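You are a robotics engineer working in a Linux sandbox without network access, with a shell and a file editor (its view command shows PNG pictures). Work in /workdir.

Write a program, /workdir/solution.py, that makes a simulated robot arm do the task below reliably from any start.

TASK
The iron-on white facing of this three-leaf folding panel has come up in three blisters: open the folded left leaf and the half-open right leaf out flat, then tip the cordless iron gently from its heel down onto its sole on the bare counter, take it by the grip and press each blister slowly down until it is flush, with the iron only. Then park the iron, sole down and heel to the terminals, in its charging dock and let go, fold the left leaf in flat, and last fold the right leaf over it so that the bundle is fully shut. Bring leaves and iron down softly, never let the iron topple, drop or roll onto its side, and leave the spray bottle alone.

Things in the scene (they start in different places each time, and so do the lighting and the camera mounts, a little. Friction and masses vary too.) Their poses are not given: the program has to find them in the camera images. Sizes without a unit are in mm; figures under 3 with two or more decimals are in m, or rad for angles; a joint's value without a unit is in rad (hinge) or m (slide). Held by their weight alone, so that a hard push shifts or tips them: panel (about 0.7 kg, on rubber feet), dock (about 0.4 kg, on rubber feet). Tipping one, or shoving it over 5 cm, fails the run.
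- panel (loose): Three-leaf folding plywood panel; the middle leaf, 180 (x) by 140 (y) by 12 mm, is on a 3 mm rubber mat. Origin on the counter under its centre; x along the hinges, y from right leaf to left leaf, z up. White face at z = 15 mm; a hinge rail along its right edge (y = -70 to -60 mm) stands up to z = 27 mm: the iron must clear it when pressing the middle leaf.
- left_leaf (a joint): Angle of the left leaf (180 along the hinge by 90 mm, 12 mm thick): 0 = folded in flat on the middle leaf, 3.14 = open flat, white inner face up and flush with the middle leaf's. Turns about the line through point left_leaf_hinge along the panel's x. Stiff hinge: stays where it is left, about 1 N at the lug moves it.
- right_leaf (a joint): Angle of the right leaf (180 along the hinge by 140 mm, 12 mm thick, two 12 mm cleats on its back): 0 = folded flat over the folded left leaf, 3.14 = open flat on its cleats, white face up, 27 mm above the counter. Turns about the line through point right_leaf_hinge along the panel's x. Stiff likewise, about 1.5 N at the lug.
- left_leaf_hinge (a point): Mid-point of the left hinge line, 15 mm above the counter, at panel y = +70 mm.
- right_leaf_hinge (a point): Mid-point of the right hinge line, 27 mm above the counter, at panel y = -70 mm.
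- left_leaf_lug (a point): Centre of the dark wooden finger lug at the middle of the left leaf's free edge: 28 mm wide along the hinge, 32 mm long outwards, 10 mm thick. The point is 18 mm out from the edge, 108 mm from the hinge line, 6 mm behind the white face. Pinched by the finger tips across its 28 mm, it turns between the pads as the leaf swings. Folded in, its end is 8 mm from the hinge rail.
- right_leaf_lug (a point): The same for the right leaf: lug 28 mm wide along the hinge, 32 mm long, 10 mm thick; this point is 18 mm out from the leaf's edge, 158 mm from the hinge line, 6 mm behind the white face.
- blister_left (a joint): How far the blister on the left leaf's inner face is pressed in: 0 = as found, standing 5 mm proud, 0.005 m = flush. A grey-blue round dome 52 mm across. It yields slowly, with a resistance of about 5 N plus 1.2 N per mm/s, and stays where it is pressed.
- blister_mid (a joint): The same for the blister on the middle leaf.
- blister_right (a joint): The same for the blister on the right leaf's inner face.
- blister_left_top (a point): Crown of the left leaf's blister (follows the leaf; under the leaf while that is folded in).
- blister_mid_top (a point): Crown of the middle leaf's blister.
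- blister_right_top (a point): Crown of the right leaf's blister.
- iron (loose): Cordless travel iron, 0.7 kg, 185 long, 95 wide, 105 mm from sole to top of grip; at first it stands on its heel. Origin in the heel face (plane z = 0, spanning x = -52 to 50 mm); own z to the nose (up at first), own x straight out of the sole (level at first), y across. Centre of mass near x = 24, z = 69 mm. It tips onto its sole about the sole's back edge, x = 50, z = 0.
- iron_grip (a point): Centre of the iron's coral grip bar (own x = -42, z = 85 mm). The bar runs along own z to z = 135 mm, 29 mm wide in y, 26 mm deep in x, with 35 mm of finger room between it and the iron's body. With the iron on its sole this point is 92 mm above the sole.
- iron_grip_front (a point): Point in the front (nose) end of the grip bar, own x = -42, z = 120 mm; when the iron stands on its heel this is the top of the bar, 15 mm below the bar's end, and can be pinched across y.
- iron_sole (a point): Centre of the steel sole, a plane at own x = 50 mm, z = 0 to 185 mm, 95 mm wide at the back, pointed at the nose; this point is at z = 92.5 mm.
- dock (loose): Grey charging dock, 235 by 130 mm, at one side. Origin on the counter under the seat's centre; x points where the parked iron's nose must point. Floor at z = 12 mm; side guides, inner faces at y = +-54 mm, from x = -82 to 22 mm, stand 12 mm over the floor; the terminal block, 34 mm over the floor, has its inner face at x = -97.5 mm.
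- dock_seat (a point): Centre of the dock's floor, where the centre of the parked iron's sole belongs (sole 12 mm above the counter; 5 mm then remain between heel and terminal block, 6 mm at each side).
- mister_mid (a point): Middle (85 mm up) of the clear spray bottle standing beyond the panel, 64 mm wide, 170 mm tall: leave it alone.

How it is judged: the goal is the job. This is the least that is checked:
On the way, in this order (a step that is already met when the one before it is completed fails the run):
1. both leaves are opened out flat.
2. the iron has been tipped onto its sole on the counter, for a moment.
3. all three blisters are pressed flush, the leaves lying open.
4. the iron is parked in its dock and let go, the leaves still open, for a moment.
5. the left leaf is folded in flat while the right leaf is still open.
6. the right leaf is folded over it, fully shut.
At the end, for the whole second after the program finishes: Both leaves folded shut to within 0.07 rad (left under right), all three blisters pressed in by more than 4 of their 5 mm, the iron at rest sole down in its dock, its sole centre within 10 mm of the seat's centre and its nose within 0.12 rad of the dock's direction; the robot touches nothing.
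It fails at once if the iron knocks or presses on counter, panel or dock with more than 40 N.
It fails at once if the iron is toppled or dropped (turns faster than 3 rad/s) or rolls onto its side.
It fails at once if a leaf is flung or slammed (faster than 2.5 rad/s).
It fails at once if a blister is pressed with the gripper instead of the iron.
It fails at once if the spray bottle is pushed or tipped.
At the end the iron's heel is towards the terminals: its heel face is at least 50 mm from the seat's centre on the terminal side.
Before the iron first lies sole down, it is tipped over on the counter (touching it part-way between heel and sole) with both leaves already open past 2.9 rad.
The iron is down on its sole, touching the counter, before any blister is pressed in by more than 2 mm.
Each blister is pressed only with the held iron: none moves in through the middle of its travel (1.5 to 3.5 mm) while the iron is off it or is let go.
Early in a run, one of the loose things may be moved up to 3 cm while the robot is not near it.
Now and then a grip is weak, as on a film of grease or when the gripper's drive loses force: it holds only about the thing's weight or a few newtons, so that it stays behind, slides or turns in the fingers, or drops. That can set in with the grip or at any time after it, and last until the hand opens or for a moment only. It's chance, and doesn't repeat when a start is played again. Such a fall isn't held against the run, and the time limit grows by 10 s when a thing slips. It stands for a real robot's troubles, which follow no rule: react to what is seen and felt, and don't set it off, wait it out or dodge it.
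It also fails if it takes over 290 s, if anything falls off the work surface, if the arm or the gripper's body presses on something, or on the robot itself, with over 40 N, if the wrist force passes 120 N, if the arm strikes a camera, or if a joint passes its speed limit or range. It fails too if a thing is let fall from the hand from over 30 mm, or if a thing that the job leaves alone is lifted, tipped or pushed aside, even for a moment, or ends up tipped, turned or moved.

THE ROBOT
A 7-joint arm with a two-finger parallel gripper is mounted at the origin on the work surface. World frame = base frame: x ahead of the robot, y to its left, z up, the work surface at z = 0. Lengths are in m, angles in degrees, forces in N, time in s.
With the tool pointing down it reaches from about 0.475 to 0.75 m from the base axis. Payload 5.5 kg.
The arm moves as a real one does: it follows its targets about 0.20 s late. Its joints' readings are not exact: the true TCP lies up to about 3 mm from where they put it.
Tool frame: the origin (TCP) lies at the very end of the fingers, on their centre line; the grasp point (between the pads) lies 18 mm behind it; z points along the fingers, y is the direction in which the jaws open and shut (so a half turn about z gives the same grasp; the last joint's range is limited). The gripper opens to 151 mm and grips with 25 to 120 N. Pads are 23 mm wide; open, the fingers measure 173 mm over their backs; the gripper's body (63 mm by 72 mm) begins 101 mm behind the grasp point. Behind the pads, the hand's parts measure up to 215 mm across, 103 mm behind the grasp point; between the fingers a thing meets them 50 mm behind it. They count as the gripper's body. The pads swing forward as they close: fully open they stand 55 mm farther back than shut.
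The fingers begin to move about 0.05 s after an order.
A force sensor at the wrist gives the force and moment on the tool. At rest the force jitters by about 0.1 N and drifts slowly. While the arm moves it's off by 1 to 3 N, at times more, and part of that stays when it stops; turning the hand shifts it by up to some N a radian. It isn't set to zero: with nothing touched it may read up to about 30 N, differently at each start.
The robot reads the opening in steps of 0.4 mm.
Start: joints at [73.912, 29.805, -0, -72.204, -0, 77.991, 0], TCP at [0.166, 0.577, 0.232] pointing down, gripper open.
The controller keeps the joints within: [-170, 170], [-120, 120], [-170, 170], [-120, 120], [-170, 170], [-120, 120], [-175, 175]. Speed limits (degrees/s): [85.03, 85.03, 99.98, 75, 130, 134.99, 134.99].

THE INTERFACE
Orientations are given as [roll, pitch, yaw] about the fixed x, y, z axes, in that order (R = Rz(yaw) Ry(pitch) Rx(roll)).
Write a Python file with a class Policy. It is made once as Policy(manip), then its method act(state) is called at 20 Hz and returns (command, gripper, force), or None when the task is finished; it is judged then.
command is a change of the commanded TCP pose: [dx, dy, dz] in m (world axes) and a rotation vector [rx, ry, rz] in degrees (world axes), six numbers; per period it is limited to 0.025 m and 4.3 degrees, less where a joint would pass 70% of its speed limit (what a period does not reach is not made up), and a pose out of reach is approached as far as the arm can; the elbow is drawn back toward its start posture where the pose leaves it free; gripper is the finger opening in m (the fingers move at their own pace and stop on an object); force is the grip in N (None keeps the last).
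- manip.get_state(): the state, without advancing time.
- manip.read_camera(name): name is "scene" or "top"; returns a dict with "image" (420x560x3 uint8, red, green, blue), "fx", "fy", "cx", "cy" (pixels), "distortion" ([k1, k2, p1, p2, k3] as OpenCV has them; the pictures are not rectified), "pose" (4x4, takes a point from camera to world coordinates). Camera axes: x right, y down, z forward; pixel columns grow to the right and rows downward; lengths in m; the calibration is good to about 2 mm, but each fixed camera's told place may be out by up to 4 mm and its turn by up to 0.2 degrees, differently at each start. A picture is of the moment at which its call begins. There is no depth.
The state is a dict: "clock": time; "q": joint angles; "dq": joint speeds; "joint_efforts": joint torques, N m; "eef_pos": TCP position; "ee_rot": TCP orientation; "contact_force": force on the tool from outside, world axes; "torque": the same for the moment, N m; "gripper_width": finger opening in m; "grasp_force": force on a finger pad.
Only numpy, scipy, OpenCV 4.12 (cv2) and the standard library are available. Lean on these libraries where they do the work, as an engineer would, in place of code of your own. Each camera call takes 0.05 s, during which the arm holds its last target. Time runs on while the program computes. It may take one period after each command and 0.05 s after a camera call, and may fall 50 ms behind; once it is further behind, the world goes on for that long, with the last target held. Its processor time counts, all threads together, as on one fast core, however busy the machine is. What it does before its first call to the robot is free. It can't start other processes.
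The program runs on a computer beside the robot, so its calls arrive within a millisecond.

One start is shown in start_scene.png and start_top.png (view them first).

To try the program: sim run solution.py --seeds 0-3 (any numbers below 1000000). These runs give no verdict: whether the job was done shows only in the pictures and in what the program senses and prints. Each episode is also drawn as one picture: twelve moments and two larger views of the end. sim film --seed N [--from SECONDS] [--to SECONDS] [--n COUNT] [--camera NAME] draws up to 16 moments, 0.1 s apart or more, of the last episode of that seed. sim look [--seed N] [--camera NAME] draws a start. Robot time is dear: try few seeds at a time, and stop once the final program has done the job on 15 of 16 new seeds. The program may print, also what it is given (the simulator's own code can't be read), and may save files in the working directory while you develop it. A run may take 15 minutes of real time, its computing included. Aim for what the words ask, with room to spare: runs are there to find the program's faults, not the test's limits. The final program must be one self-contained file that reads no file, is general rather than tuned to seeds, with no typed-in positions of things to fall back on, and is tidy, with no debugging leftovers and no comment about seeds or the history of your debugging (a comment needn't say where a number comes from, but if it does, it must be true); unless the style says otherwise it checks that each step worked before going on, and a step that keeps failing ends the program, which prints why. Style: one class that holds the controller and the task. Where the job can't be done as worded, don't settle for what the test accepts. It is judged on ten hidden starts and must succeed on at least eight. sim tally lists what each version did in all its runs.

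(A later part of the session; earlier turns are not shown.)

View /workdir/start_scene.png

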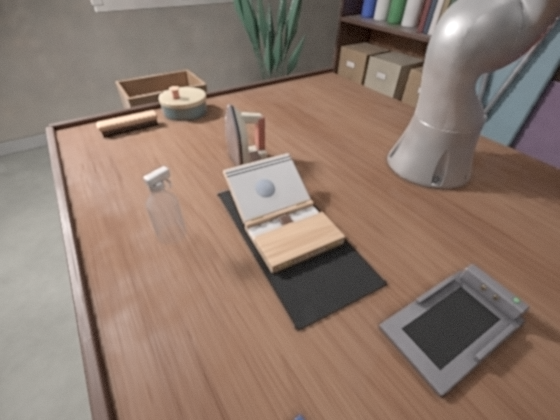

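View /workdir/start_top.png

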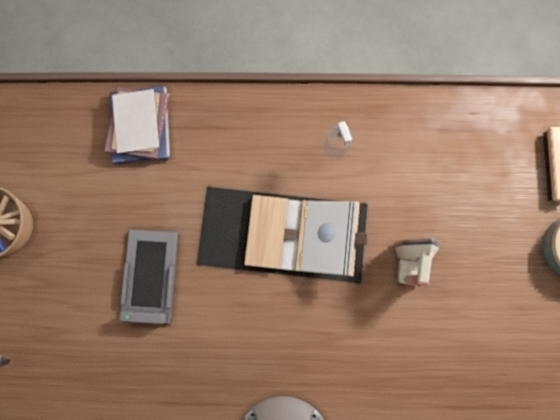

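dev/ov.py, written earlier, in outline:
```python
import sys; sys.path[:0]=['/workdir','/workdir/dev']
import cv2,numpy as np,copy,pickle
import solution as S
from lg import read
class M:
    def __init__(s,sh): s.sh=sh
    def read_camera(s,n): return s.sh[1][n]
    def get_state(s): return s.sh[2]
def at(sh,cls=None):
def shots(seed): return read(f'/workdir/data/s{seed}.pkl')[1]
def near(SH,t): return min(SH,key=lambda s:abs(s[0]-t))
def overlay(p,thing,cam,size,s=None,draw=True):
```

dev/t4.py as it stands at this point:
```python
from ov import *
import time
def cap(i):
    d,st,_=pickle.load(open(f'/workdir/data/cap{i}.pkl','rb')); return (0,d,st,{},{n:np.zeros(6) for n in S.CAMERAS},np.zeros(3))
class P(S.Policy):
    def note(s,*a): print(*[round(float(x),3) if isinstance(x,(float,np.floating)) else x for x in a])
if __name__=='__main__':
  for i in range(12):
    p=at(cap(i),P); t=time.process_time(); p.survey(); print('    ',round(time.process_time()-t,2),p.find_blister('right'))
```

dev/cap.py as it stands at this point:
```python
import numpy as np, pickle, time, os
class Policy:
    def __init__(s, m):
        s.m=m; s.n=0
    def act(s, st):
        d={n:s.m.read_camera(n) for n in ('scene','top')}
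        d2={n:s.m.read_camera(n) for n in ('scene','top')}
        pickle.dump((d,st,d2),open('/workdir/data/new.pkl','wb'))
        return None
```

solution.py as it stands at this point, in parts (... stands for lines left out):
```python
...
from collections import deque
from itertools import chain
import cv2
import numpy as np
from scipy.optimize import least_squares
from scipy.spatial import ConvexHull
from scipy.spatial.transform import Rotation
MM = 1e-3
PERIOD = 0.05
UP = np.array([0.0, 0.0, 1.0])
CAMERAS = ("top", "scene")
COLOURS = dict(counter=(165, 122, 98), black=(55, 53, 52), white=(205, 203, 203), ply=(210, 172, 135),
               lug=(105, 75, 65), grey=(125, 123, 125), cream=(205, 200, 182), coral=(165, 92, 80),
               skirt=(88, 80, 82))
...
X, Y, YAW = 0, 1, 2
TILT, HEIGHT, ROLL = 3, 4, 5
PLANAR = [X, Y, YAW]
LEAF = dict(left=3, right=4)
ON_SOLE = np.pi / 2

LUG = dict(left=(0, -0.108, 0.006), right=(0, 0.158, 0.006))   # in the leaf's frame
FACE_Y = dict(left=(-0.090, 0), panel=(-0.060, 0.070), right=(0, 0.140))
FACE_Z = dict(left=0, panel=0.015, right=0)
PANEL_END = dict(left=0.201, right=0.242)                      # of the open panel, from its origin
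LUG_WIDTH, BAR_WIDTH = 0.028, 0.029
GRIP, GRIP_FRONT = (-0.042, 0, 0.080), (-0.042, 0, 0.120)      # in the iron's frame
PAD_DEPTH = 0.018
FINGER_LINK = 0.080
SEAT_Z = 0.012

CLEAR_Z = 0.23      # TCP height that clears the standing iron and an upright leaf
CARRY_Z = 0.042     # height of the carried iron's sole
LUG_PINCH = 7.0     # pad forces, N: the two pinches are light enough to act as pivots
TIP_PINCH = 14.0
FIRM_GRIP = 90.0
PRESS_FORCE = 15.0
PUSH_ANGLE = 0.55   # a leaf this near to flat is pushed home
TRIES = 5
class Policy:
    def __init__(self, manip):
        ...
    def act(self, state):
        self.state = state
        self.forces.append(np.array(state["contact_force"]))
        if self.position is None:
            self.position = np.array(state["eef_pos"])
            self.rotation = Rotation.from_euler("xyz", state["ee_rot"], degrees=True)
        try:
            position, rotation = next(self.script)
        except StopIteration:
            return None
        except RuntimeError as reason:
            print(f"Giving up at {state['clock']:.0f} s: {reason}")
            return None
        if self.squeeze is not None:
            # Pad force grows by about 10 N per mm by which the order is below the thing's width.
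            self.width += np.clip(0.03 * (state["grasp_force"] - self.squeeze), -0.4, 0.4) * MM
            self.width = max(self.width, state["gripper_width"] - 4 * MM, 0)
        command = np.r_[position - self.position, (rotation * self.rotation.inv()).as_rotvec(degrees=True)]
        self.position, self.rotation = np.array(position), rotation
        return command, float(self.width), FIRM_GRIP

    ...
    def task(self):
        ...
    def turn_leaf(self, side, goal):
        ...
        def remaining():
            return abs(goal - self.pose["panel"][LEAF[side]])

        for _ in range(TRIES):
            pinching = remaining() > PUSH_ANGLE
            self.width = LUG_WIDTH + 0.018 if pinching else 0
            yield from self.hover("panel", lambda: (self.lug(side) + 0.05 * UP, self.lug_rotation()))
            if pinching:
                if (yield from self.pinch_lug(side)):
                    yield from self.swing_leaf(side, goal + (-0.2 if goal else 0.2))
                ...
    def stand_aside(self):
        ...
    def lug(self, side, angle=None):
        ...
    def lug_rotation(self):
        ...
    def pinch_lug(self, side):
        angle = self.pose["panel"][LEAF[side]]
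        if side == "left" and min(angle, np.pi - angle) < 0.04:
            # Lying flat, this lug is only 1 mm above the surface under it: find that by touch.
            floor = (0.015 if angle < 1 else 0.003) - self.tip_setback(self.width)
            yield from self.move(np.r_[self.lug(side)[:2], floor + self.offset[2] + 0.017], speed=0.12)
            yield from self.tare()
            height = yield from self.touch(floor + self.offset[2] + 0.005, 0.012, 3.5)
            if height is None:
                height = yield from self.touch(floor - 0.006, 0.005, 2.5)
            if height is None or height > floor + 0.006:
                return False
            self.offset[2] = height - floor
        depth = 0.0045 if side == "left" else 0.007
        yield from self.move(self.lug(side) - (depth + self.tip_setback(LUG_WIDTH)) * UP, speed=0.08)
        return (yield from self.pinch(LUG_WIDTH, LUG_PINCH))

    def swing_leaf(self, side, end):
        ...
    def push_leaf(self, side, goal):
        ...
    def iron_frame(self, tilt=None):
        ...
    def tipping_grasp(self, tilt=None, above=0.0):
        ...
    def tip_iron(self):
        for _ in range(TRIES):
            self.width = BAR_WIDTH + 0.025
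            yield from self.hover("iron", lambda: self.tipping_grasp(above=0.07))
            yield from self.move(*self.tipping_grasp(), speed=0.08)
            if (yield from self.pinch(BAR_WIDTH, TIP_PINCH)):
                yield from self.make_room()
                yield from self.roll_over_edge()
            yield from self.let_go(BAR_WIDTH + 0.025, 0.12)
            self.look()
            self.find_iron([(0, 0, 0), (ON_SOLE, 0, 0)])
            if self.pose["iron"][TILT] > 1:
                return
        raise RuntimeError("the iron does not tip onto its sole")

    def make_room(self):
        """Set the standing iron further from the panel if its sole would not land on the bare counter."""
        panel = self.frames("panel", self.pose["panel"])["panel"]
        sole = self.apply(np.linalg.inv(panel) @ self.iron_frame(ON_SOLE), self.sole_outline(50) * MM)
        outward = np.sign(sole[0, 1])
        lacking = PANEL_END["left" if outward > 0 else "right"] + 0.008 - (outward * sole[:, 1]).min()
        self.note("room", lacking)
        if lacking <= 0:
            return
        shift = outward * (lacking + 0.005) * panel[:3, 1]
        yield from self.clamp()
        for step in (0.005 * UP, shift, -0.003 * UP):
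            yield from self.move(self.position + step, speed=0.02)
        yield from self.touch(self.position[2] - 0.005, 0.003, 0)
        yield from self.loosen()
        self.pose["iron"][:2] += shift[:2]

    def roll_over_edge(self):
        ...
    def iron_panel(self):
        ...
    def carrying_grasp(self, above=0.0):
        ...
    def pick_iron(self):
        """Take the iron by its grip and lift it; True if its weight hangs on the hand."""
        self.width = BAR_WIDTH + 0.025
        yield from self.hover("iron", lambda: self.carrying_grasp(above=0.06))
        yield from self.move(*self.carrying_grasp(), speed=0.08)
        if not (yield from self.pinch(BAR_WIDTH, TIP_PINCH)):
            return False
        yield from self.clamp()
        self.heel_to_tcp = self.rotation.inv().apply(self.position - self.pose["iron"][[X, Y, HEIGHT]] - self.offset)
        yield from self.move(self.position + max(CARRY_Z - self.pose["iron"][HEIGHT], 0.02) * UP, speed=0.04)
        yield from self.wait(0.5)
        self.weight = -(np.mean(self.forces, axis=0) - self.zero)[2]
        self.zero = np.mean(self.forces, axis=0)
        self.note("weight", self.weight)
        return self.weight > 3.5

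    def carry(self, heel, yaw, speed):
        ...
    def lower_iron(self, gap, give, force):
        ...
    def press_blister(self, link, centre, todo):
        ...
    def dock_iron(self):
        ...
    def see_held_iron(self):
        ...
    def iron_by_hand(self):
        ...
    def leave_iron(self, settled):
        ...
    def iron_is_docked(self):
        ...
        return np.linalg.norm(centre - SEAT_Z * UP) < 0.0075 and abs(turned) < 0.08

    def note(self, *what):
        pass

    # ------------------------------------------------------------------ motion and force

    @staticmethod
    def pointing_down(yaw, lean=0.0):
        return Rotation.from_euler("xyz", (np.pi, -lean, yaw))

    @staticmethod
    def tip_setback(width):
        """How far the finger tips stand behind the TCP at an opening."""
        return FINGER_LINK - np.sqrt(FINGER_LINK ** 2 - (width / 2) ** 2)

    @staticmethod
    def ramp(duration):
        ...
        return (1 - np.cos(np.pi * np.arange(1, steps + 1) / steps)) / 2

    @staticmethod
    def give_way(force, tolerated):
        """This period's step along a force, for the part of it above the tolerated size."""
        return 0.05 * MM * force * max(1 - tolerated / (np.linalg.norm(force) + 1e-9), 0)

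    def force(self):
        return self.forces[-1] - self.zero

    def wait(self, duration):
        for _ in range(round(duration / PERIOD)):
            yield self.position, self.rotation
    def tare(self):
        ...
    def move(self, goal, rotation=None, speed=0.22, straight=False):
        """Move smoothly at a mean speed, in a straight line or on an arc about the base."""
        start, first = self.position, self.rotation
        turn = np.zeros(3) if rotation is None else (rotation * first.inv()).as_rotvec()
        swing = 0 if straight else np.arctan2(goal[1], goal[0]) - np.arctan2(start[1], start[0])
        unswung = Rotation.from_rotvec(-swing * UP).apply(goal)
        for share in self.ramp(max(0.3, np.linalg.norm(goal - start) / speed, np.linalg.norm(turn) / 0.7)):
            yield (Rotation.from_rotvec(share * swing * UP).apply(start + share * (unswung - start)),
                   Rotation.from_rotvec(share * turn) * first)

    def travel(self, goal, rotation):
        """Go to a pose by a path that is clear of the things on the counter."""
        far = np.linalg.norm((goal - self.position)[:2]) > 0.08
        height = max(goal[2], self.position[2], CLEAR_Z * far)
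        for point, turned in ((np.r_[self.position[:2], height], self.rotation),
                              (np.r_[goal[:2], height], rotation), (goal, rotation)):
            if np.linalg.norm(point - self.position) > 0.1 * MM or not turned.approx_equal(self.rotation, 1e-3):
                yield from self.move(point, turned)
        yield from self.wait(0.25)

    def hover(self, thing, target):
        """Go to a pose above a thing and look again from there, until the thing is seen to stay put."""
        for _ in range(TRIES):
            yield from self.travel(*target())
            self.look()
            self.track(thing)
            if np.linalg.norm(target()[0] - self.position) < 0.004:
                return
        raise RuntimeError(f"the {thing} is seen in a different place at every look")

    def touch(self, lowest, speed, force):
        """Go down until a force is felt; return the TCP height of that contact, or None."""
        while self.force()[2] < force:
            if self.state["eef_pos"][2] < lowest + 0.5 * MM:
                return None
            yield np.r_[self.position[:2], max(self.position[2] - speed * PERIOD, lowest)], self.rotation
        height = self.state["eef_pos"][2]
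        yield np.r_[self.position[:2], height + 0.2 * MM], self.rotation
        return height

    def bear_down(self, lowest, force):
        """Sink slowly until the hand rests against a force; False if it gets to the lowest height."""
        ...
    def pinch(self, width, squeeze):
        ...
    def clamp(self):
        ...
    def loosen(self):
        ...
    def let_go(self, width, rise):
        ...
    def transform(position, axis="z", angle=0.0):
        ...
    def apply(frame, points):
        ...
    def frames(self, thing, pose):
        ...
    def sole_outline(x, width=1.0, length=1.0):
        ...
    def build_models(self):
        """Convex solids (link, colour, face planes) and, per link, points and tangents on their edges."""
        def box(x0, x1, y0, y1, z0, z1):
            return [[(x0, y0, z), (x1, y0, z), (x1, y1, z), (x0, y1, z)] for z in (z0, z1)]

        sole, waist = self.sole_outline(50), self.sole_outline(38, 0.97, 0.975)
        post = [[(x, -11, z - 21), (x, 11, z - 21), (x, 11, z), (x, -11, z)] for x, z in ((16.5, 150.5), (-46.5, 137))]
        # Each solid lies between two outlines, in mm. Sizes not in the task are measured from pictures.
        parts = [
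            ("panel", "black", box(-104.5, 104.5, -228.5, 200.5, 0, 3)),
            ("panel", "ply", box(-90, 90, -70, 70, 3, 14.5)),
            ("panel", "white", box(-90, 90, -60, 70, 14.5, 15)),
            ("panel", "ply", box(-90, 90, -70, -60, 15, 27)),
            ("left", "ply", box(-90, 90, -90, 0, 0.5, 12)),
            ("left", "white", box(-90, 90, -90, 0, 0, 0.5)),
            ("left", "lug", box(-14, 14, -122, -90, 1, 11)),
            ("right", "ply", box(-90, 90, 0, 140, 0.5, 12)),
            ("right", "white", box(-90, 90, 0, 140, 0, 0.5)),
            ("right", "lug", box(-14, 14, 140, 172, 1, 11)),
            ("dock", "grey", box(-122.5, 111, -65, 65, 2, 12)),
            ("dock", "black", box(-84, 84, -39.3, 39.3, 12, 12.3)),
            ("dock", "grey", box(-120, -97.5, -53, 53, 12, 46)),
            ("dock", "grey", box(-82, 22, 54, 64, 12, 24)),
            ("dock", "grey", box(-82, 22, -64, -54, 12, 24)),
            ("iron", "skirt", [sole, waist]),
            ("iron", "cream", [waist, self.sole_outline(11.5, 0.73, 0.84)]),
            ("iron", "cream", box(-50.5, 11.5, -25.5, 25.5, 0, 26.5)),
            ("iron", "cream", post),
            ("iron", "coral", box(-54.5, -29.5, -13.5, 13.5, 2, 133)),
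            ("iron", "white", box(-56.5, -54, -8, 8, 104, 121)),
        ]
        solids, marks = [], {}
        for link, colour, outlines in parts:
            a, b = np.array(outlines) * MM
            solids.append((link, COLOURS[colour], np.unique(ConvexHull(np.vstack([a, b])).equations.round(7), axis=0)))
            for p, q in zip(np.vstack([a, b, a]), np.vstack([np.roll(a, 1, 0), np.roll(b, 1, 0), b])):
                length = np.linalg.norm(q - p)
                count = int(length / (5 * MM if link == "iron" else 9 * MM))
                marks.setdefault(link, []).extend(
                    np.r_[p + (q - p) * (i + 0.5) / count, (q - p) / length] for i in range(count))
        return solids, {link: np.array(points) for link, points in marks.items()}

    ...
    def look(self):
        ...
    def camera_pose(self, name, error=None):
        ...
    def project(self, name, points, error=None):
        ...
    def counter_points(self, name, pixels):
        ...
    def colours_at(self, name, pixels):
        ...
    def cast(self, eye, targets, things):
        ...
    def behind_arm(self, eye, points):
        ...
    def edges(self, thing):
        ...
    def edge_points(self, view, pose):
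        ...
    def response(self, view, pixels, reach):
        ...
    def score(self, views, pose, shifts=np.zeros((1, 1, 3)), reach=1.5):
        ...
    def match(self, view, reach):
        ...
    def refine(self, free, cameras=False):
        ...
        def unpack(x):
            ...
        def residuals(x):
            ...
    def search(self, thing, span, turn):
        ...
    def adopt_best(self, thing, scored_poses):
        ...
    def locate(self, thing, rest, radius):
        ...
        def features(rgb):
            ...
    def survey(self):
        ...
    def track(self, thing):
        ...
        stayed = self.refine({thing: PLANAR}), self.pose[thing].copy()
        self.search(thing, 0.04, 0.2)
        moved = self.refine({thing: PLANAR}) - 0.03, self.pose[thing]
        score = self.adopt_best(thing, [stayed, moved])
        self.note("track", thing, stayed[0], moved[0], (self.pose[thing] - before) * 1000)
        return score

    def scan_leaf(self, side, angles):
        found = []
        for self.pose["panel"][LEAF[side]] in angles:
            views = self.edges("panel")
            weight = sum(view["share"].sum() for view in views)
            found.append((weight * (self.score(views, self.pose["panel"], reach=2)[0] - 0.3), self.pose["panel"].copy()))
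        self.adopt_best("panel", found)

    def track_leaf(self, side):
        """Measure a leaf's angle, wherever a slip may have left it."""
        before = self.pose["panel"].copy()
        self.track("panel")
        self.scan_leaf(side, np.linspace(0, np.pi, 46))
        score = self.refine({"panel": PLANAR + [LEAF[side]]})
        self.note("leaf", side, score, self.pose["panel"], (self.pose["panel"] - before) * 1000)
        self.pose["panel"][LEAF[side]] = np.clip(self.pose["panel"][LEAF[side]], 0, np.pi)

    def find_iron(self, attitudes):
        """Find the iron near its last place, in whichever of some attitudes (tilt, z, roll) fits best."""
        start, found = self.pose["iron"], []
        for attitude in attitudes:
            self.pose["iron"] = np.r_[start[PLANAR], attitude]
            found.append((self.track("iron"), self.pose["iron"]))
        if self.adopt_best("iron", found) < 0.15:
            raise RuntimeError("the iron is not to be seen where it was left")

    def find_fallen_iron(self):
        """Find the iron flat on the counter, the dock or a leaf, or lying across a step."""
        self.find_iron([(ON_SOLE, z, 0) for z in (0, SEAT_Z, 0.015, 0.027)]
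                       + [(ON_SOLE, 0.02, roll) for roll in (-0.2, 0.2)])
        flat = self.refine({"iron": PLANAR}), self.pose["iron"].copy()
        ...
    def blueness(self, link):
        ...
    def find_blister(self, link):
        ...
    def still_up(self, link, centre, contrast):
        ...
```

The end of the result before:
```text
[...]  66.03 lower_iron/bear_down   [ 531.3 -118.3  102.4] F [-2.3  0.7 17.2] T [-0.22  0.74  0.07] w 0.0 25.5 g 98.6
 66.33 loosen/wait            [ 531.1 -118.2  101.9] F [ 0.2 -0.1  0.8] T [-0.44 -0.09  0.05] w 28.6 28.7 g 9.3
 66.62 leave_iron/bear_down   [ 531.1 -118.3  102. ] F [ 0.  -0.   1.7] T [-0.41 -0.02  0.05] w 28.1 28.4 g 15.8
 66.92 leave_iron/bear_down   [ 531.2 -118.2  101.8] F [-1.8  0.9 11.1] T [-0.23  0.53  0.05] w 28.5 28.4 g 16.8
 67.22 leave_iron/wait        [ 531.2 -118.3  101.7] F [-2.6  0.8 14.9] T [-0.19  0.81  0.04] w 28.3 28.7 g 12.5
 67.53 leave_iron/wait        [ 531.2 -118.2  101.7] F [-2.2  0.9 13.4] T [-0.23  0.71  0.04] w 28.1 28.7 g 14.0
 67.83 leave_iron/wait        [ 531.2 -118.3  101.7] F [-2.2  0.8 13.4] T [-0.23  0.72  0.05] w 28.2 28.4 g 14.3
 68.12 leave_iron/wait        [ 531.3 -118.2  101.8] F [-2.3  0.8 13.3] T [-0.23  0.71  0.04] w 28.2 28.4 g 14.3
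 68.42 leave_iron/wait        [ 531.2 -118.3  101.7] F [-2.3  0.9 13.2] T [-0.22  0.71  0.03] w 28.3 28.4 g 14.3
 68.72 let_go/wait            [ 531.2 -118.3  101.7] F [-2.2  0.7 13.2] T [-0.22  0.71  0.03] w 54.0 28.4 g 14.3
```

```bash
cd /workdir; python3 - <<'E'
s=open('solution.py').read()
def between(a,b,new):
    global s
    i=s.index(a); j=s.index(b,i); s=s[:i]+new+s[j:]
def rep(a,b):
    global s
    assert s.count(a)==1,(a,s.count(a)); s=s.replace(a,b)
between("    def scan_leaf","    def track_leaf",'''    def scan_leaf(self, side, angles):
        """Take the leaf angle at which the models' colours agree best with the area that the leaf sweeps."""
        def features(rgb):
            red, green, blue = (rgb + 5).T
            return np.c_[np.log(green) / 0.6, (red - blue) / (red + blue) / 0.1]

        pose = self.pose["panel"]
        swept = np.mgrid[-0.085:0.09:0.034, 0.1:1.1:0.1].reshape(2, -1).T * (1, LUG[side][1])
        swept = np.c_[swept, np.full(len(swept), 0.006)]
        points = np.vstack([self.apply(self.frames("panel", np.r_[pose[PLANAR], a, a])[side], swept)
                            for a in np.linspace(0, np.pi, 15)])
        views = []
        for name in CAMERAS:
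            eye = self.camera_pose(name)[:3, 3]
            clear = points[~self.behind_arm(eye, points)]
            if len(clear):
                views.append((eye, clear, features(self.colours_at(name, self.project(name, clear)[None])[0])))
        found = []
        for pose[LEAF[side]] in angles:
            misfit = [((features(self.cast(eye, clear, self.pose)[0]) - seen) ** 2).sum(1) for eye, clear, seen in views]
            agreement = np.mean(1 / (1 + np.concatenate(misfit)))
            found.append((agreement + 0.15 * self.score(self.edges("panel"), pose, reach=2)[0], pose.copy()))
        self.adopt_best("panel", found)
        self.note("scan", np.array([f[0] for f in found])[::3].round(2))

''')
rep("        return np.c_[np.log(green)","        return np.c_[np.log(green)")
rep("np.linspace(0, np.pi, 46)","np.linspace(0, np.pi, 40)")
# re-sync, speed
rep('''        if self.position is None:
            self.position = np.array(state["eef_pos"])
            self.rotation = Rotation.from_euler("xyz", state["ee_rot"], degrees=True)
''','''        if self.position is None:
            self.position, self.rotation = self.measured_pose()
''')
rep('''    def force(self):''','''    def measured_pose(self):
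        return np.array(self.state["eef_pos"]), Rotation.from_euler("xyz", self.state["ee_rot"], degrees=True)

    def force(self):''')
rep('''        for share in self.ramp(max(0.3, np.linalg.norm(goal - start) / speed, np.linalg.norm(turn) / 0.7)):''','''        wrist_turn = np.linalg.norm(turn - swing * UP)
        for share in self.ramp(max(0.3, np.linalg.norm(goal - start) / speed, wrist_turn / 0.85)):''')
rep('''                yield from self.move(point, turned)
        yield from self.wait(0.25)
''','''                yield from self.move(point, turned)
        yield from self.wait(0.25)

    def resync(self):
        """At rest in free space: make up for whatever part of the commands the controller has cut off."""
        goal = self.position, self.rotation
        position, rotation = self.measured_pose()
        if np.linalg.norm(position - goal[0]) > 0.6 * MM or not rotation.approx_equal(goal[1], 0.003):
            yield from self.wait(0.5)
            self.note("resync", (self.measured_pose()[0] - goal[0]) * 1000)
            self.position, self.rotation = self.measured_pose()
            yield from self.move(*goal)
            yield from self.wait(0.3)

    def reach_down(self, goal, top):
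        """Lower the open fingers about a thing, slowly past the level of its top; False if they land on it."""
        yield from self.wait(0.3)
        yield from self.resync()
        yield from self.move(np.r_[goal[:2], top + 0.005], speed=0.1)
        yield from self.tare()
        if (yield from self.touch(max(top - 0.011, goal[2]), 0.012, 4)) is not None:
            return False
        yield from self.move(goal, speed=0.04)
        return True
''')
rep('''            yield from self.move(np.r_[self.lug(side)[:2], floor + self.offset[2] + 0.017], speed=0.12)
            yield from self.tare()
            height = yield from self.touch(floor + self.offset[2] + 0.005, 0.012, 3.5)
            if height is None:
                height = yield from self.touch(floor - 0.006, 0.005, 2.5)
            if height is None or height > floor + 0.006:
                return False
            self.offset[2] = height - floor
        depth = 0.0045 if side == "left" else 0.007
        yield from self.move(self.lug(side) - (depth + self.tip_setback(LUG_WIDTH)) * UP, speed=0.08)
        return (yield from self.pinch(LUG_WIDTH, LUG_PINCH))
''','''            level = floor + self.offset[2]
            if not (yield from self.reach_down(np.r_[self.lug(side)[:2], level + 0.005], level + 0.012)):
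                return False
            height = yield from self.touch(floor - 0.006, 0.005, 2.5)
            if height is None:
                return False
            self.offset[2] = height - floor
            yield from self.move(self.lug(side) - (0.0045 + self.tip_setback(LUG_WIDTH)) * UP)
        else:
            top = self.lug(side)[2] + 0.005 + 0.012 * np.sin(angle)
            if not (yield from self.reach_down(self.lug(side) - (0.0065 + self.tip_setback(LUG_WIDTH)) * UP, top)):
                return False
        return (yield from self.pinch(LUG_WIDTH, LUG_PINCH))
''')
rep('''            yield from self.move(*self.tipping_grasp(), speed=0.08)
            if (yield from self.pinch(BAR_WIDTH, TIP_PINCH)):
''','''            if (yield from self.pinch_bar(self.tipping_grasp()[0], 0.036)):
''')
rep('''        yield from self.move(*self.carrying_grasp(), speed=0.08)
        if not (yield from self.pinch(BAR_WIDTH, TIP_PINCH)):
''','''        if not (yield from self.pinch_bar(self.carrying_grasp()[0], 0.034)):
''')
rep('''    def make_room(self):''','''    def pinch_bar(self, goal, depth):
        """Pinch the grip bar with the TCP at a goal that lies some depth below the bar's top."""
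        return (yield from self.reach_down(goal, goal[2] + depth)) and (yield from self.pinch(BAR_WIDTH, TIP_PINCH))

    def make_room(self):''')
s=s.replace("BAR_WIDTH + 0.025","BAR_OPENING").replace("LUG_WIDTH + 0.018","LUG_OPENING")
rep("GRIP, GRIP_FRONT =","LUG_OPENING, BAR_OPENING = 0.046, 0.060\nGRIP, GRIP_FRONT =")
rep("        return self.weight > 3.5","        return self.weight > 3.5 and self.state[\"gripper_width\"] > BAR_WIDTH / 2")
open('solution.py','w').write(s)
E
cat > dev/shape2.py <<'E'
from ov import *
from t4 import cap
import textwrap,re
TEMPLATE='''    @staticmethod
    def sole_outline(x, width=1.0, length=1.0):
        """The sole's outline in the iron's frame, in mm, scaled and set in a plane of constant x."""
        half = [({w0}, 0), (47.5, 65), ({w2}, 100), ({w3}, 135), ({w4}, 165), (1, 185)]
        return np.array([(x, y * width, z * length) for y, z in half + [(-y, z) for y, z in half[::-1]]])

    def build_models(self):
        """Convex solids (link, colour, face planes) and, per link, points and tangents on their edges."""
        def box(x0, x1, y0, y1, z0, z1):
            return [[(x0, y0, z), (x1, y0, z), (x1, y1, z), (x0, y1, z)] for z in (z0, z1)]

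        sole, waist = self.sole_outline(50), self.sole_outline({sk}, {b0}, {bl0})
        post = [[(x, -{pw}, back), (x, {pw}, back), (x, {pw}, front), (x, -{pw}, front)]
                for x, back, front in ((18, {pb0}, {pz0}), ({px}, {pb1}, {pz1}))]
'''
PARTS='''            ("iron", "skirt", [sole, waist]),
            ("iron", "cream", [waist, self.sole_outline({bt}, {bw}, {bl})]),
            ("iron", "cream", box({hx}, {bt}, -{hw}, {hw}, {h0}, {hz})),
            ("iron", "cream", post),
            ("iron", "coral", box({g0}, {g1}, -{gw}, {gw}, {gz0}, {gz1})),
            ("iron", "white", box({u0}, -52, -{uw}, {uw}, {u1}, {u2})),
'''
D=dict(w0=43,w2=43,w3=30,w4=13.2,sk=38,b0=.97,bl0=.975,pw=11,pb0=129.5,pz0=150.5,px=-46.5,pb1=116,pz1=137,bt=11.5,bw=.73,bl=.84,hx=-50,hw=25.5,h0=1,hz=26.5,g0=-54,g1=-29.5,gw=13.5,gz0=2,gz1=133,u0=-55.5,uw=8,u1=102,u2=119)
try: D.update(pickle.load(open('/workdir/data/D.pkl','rb')))
except Exception: pass
SRC=open('/workdir/solution.py').read()
def source(D):
    s=SRC; i=s.index('    @staticmethod\n    def sole_outline'); j=s.index('        # Each solid lies'); s=s[:i]+TEMPLATE.format(**D)+s[j:]
    i=s.index('            ("iron", "skirt"'); j=s.index('        ]\n        solids'); return s[:i]+PARTS.format(**D)+s[j:]
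def model(D,counts=None):
    s=source(D).replace('count = int(length / (5 * MM if link == "iron" else 9 * MM))','count = int(length / (5 * MM if link == "iron" else 9 * MM)) if IN is None else IN[len(OUT)]; OUT.append(count)')
    g=dict(IN=counts,OUT=[]); exec(s,g); p=g['Policy'](None); return p.solids,p.marks,g['OUT']
V=[]
for i in range(12):
    p=at(cap(i)); p.survey(); V.append(p)
for seed,ts in eval(sys.argv[1]).items():
    SH=shots(seed)
    for t in ts:
        k=min(range(len(SH)),key=lambda k:abs(SH[k][0]-t)); p=at(SH[k]); p.pose['iron']=SH[k+1][3]['iron'].copy(); p.refine({'iron':S.PLANAR}); V.append(p); print(seed,t,p.pose['iron'])
keys=list(D); sc={k:(.01 if k in('b0','bl0','bw','bl') else 1) for k in keys}
for it in range(8):
    solids,marks,counts=model(D); pert=[model(dict(D,**{k:D[k]+.2*sc[k]}),counts)[1]['iron'][:,:3] for k in keys]
    H=np.eye(len(keys))*6; g=np.zeros(len(keys)); qs=[]
    from scipy.spatial import cKDTree
    tree=cKDTree(marks['iron'][:,:3])
    for v in V:
        v.solids,v.marks=solids,marks; qs.append(v.refine({'iron':S.PLANAR})); E=v.edges('iron')
        for e in E: v.match(e,2.5 if it<4 else 1.5); e['idx']=tree.query(e['local'])[1]
        def res(m=marks['iron'][:,:3]): return np.concatenate([e['weight']*((v.project(e['camera'],v.edge_points(dict(e,local=m[e['idx']]),v.pose['iron']))-e['seen'])*e['normal']).sum(1) for e in E])
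        r=res(); Js=np.array([(res(m)-r)/.2 for m in pert]).T; Jp=[]
        for j in range(3): v.pose['iron'][j]+=1e-5; Jp.append((res()-r)/1e-5); v.pose['iron'][j]-=1e-5
        Jp=np.array(Jp).T; B=Js.T@Jp; H+=Js.T@Js-B@np.linalg.inv(Jp.T@Jp)@B.T; g+=Js.T@r
    for k,x in zip(keys,-np.linalg.solve(H,g)): D[k]=D[k]+1.5*x*sc[k]
    D['w4']=max(D['w4'],1+(D['w3']-1)*.4+.3); D['b0']=min(D['b0'],1); D['bl0']=min(D['bl0'],1)
    print(np.mean(qs[:12]).round(3),np.mean(qs[12:]).round(3))
R={k:(round(float(x),3) if sc[k]<1 else float(round(x*2)/2)) for k,x in D.items()}; R={k:(int(x) if x==int(x) else x) for k,x in R.items()}; print(R)
pickle.dump(D,open('/workdir/data/D.pkl','wb')); open('/workdir/solution.py','w').write(source(R))
for v in V: print(v.pose['iron'][:3]*1000)
grid([overlay(v,'iron',c,(380,380)) for v in [V[0],V[6]]+V[12::2][:8] for c in S.CAMERAS][:20],5)
E
cd dev; export OMP_NUM_THREADS=1 OPENBLAS_NUM_THREADS=1; python3 shape2.py "{3:[54.7,55.8,90.3,93.3],5:[53.5,62.8,72.4,82.0],0:[52.2,53.5,70.2,71.6,106.2,130.7]}"
```

View /workdir/pics/z1.png

```text
3 54.7 [ 0.468 -0.359 -0.133  1.571  0.     0.   ]
3 55.8 [ 0.469 -0.359 -0.133  1.571  0.     0.   ]
3 90.3 [0.333 0.331 0.015 1.571 0.012 0.   ]
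3 93.3 [0.333 0.331 0.014 1.571 0.012 0.   ]
5 53.5 [ 0.479  0.293 -0.133  1.571  0.     0.   ]
5 62.8 [ 0.478  0.287 -0.123  1.571  0.     0.   ]
5 72.4 [ 0.476  0.282 -0.089  1.571  0.     0.   ]
5 82.0 [ 0.475  0.277 -0.054  1.571  0.     0.   ]
0 52.2 [ 0.488 -0.302  0.105  1.571  0.     0.   ]
0 53.5 [ 0.489 -0.303  0.111  1.571  0.     0.   ]
0 70.2 [ 0.45  -0.115 -0.086  1.571  0.027  0.   ]
0 71.6 [ 0.449 -0.115 -0.086  1.571  0.027  0.   ]
0 106.2 [ 0.365  0.364 -0.157  1.571  0.012  0.   ]
0 130.7 [ 0.366  0.364 -0.158  1.571  0.012  0.   ]
0.529 0.493
0.565 0.533
0.566 0.539
0.57 0.543
0.571 0.548
0.567 0.546
0.567 0.548
0.571 0.549
{'w0': 45, 'w2': 45.5, 'w3': 32.5, 'w4': 15, 'sk': 36.5, 'b0': 0.934, 'bl0': 0.957, 'pw': 11.5, 'pb0': 128.5, 'pz0': 152.5, 'px': -47, 'pb1': 116, 'pz1': 138, 'bt': 10.5, 'bw': 0.664, 'bl': 0.856, 'hx': -50.5, 'hw': 27.5, 'h0': 1, 'hz': 26, 'g0': -53, 'g1': -30, 'gw': 12, 'gz0': 1.5, 'gz1': 132, 'u0': -57.5, 'uw': 8.5, 'u1': 96.5, 'u2': 118}
[ 490.456 -312.09    98.85 ]
[ 490.542 -352.483  -48.764]
[ 480.338 -336.573 -181.974]
[ 499.102 -357.485 -144.958]
[ 501.752 -338.929 -135.949]
[ 472.164  322.256 -163.144]
[509.885 338.65  -50.406]
[ 500.308 -328.65   129.278]
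[507.359 328.717 -42.528]
[497.889 361.816 203.35 ]
[ 486.525 -307.229  146.863]
[ 472.552  344.4   -138.012]
[ 468.125 -357.813 -131.56 ]
[ 468.52  -357.637 -135.627]
[334.289 331.814   6.988]
[334.093 331.783   8.033]
[ 479.487  292.92  -128.046]
[ 479.016  287.716 -130.299]
[477.396 282.614 -92.375]
[475.803 277.906 -59.069]
[ 488.429 -300.708  105.49 ]
[ 488.828 -300.321  100.643]
[ 450.874 -112.785  -96.725]
[ 450.722 -112.896  -95.219]
[ 366.475  364.037 -156.337]
[ 366.536  364.288 -158.589]
```

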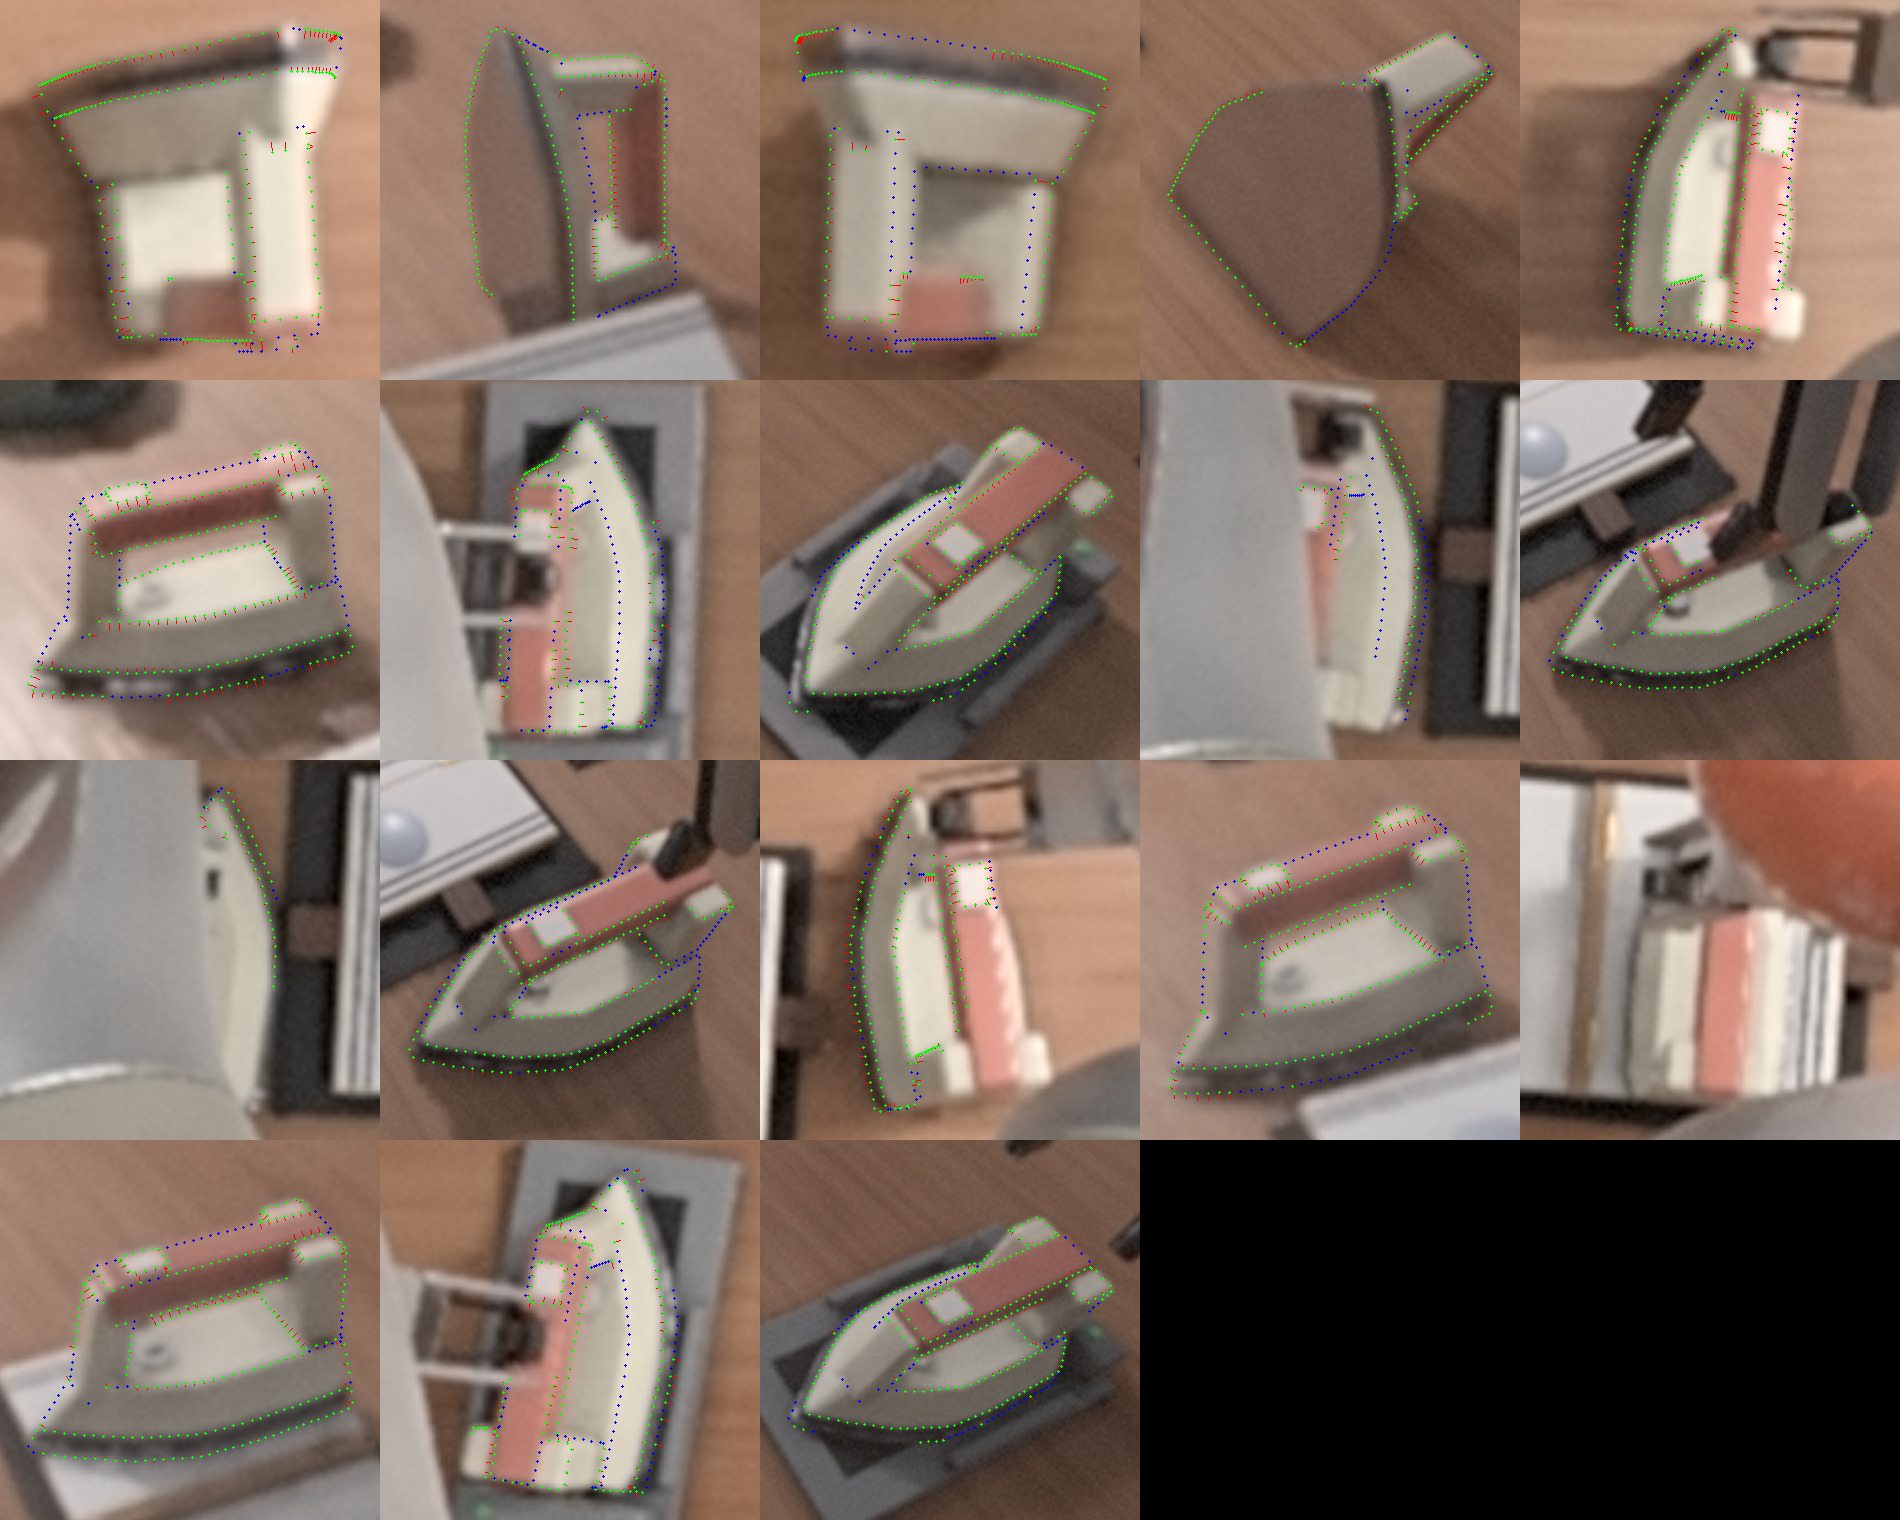

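```bash
cd /workdir/dev; cat > t5.py <<'E'
from t4 import *
for seed,t,side in ((0,26.8,'left'),(0,34.6,'right'),(0,130.7,'left'),(0,133.8,'left'),(3,22.3,'left'),(3,110,'left'),(3,115.7,'left'),(5,26.9,'left'),(5,34.3,'right')):
    p=at(near(shots(seed),t),P); t0=time.process_time(); p.track_leaf(side); print('  ==',seed,t,round(time.process_time()-t0,2))
E
export OMP_NUM_THREADS=1 OPENBLAS_NUM_THREADS=1; python3 t5.py | grep -v ^track; python3 t4.py | grep survey
```

```text
scan [0.38 0.36 0.36 0.38 0.41 0.46 0.54 0.62 0.72 0.82 0.91 0.96 0.98 1.  ]
leaf left 0.839 [ 0.554  0.013 -0.099  3.136  2.725] [ 0.069  1.192 -2.211 -5.262  0.   ]
  == 0 26.8 0.73
scan [0.4  0.41 0.44 0.49 0.54 0.62 0.69 0.72 0.78 0.84 0.88 0.92 0.94 0.96]
leaf right 0.855 [ 0.554  0.013 -0.098  3.142  3.133] [ 0.063  0.129  0.117  0.    -8.273]
  == 0 34.6 0.71
scan [0.83 0.81 0.79 0.8  0.77 0.76 0.72 0.65 0.58 0.53 0.47 0.43 0.42 0.42]
leaf left 0.694 [ 0.554  0.014 -0.096  0.003  3.142] [-0.565  0.418  2.9    2.852  0.   ]
  == 0 130.7 0.68
scan [0.79 0.77 0.74 0.75 0.71 0.7  0.7  0.69 0.65 0.58 0.51 0.47 0.45 0.44]
leaf left 0.667 [ 0.554  0.014 -0.097  0.002  3.142] [    0.052    -0.185    -0.318 -2069.048     0.   ]
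  == 0 133.8 0.66
scan [0.35 0.33 0.35 0.37 0.4  0.47 0.55 0.66 0.79 0.89 0.96 0.98 1.   1.01]
leaf left 0.709 [0.517 0.006 0.014 3.092 2.881] [ 0.245 -4.645 -2.189  0.89   0.   ]
  == 3 22.3 0.66
scan [0.84 0.84 0.85 0.86 0.85 0.84 0.8  0.72 0.6  0.49 0.42 0.37 0.36 0.36]
leaf left 0.619 [0.517 0.01  0.019 0.651 3.129] [  0.322   3.281   5.288 601.218   0.   ]
  == 3 110 0.6
scan [0.88 0.84 0.86 0.86 0.85 0.85 0.83 0.77 0.64 0.54 0.46 0.41 0.4  0.4 ]
leaf left 0.566 [ 0.517  0.01   0.018 -0.005  3.129] [ 0.14   0.548  2.301 -5.36   0.   ]
  == 3 115.7 0.58
scan [0.36 0.34 0.35 0.37 0.4  0.45 0.53 0.63 0.73 0.83 0.9  0.95 0.97 0.99]
leaf left 0.783 [ 0.567  0.033 -0.044  3.138  2.858] [-0.251  0.497 -0.55  -3.51   0.   ]
  == 5 26.9 0.67
scan [0.36 0.37 0.4  0.45 0.5  0.59 0.67 0.7  0.77 0.83 0.87 0.89 0.91 0.92]
leaf right 0.815 [ 0.567  0.033 -0.042  3.142  3.134] [ 0.184  0.242  1.6    0.    -7.925]
  == 5 34.3 0.65
survey 0.487 {'panel': array([ 0.554,  0.012, -0.099,  0.   ,  2.724]), 'dock': array([ 0.453,  0.35 , -0.15 ]), 'iron': array([ 0.49 , -0.312,  0.099,  0.   ,  0.   ,  0.   ])}
survey 0.565 {'panel': array([0.545, 0.038, 0.087, 0.   , 2.685]), 'dock': array([0.432, 0.334, 0.012]), 'iron': array([ 0.491, -0.353, -0.047,  0.   ,  0.   ,  0.   ])}
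survey 0.524 {'panel': array([ 0.528,  0.014, -0.083,  0.   ,  2.759]), 'dock': array([ 0.444,  0.344, -0.105]), 'iron': array([ 0.48 , -0.337, -0.181,  0.   ,  0.   ,  0.   ])}
survey 0.525 {'panel': array([0.517, 0.011, 0.017, 0.   , 2.863]), 'dock': array([0.424, 0.332, 0.007]), 'iron': array([ 0.499, -0.358, -0.144,  0.   ,  0.   ,  0.   ])}
survey 0.524 {'panel': array([ 0.574,  0.022, -0.086,  0.   ,  2.692]), 'dock': array([ 0.443,  0.33 , -0.004]), 'iron': array([ 0.502, -0.339, -0.134,  0.   ,  0.   ,  0.   ])}
survey 0.512 {'panel': array([ 0.567,  0.032, -0.045,  0.   ,  2.857]), 'dock': array([ 0.422, -0.313, -0.082]), 'iron': array([ 0.472,  0.322, -0.157,  0.   ,  0.   ,  0.   ])}
survey 0.406 {'panel': array([ 0.549,  0.016, -0.021,  0.   ,  2.92 ]), 'dock': array([ 0.45 , -0.35 ,  0.106]), 'iron': array([ 0.51 ,  0.339, -0.035,  0.   ,  0.   ,  0.   ])}
survey 0.503 {'panel': array([ 0.553,  0.035, -0.056,  0.   ,  2.846]), 'dock': array([ 0.432,  0.349, -0.065]), 'iron': array([ 0.5  , -0.329,  0.13 ,  0.   ,  0.   ,  0.   ])}
survey 0.415 {'panel': array([0.535, 0.037, 0.055, 0.   , 2.831]), 'dock': array([ 0.425, -0.335, -0.076]), 'iron': array([ 0.507,  0.328, -0.045,  0.   ,  0.   ,  0.   ])}
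survey 0.523 {'panel': array([0.57 , 0.014, 0.052, 0.   , 2.711]), 'dock': array([ 0.421, -0.335, -0.133]), 'iron': array([0.498, 0.362, 0.203, 0.   , 0.   , 0.   ])}
survey 0.53 {'panel': array([ 0.577,  0.012, -0.073,  0.   ,  2.665]), 'dock': array([ 0.442,  0.321, -0.05 ]), 'iron': array([ 0.487, -0.308,  0.146,  0.   ,  0.   ,  0.   ])}
survey 0.496 {'panel': array([ 0.516,  0.02 , -0.093,  0.   ,  2.906]), 'dock': array([ 0.456, -0.33 ,  0.005]), 'iron': array([ 0.473,  0.344, -0.139,  0.   ,  0.   ,  0.   ])}
```

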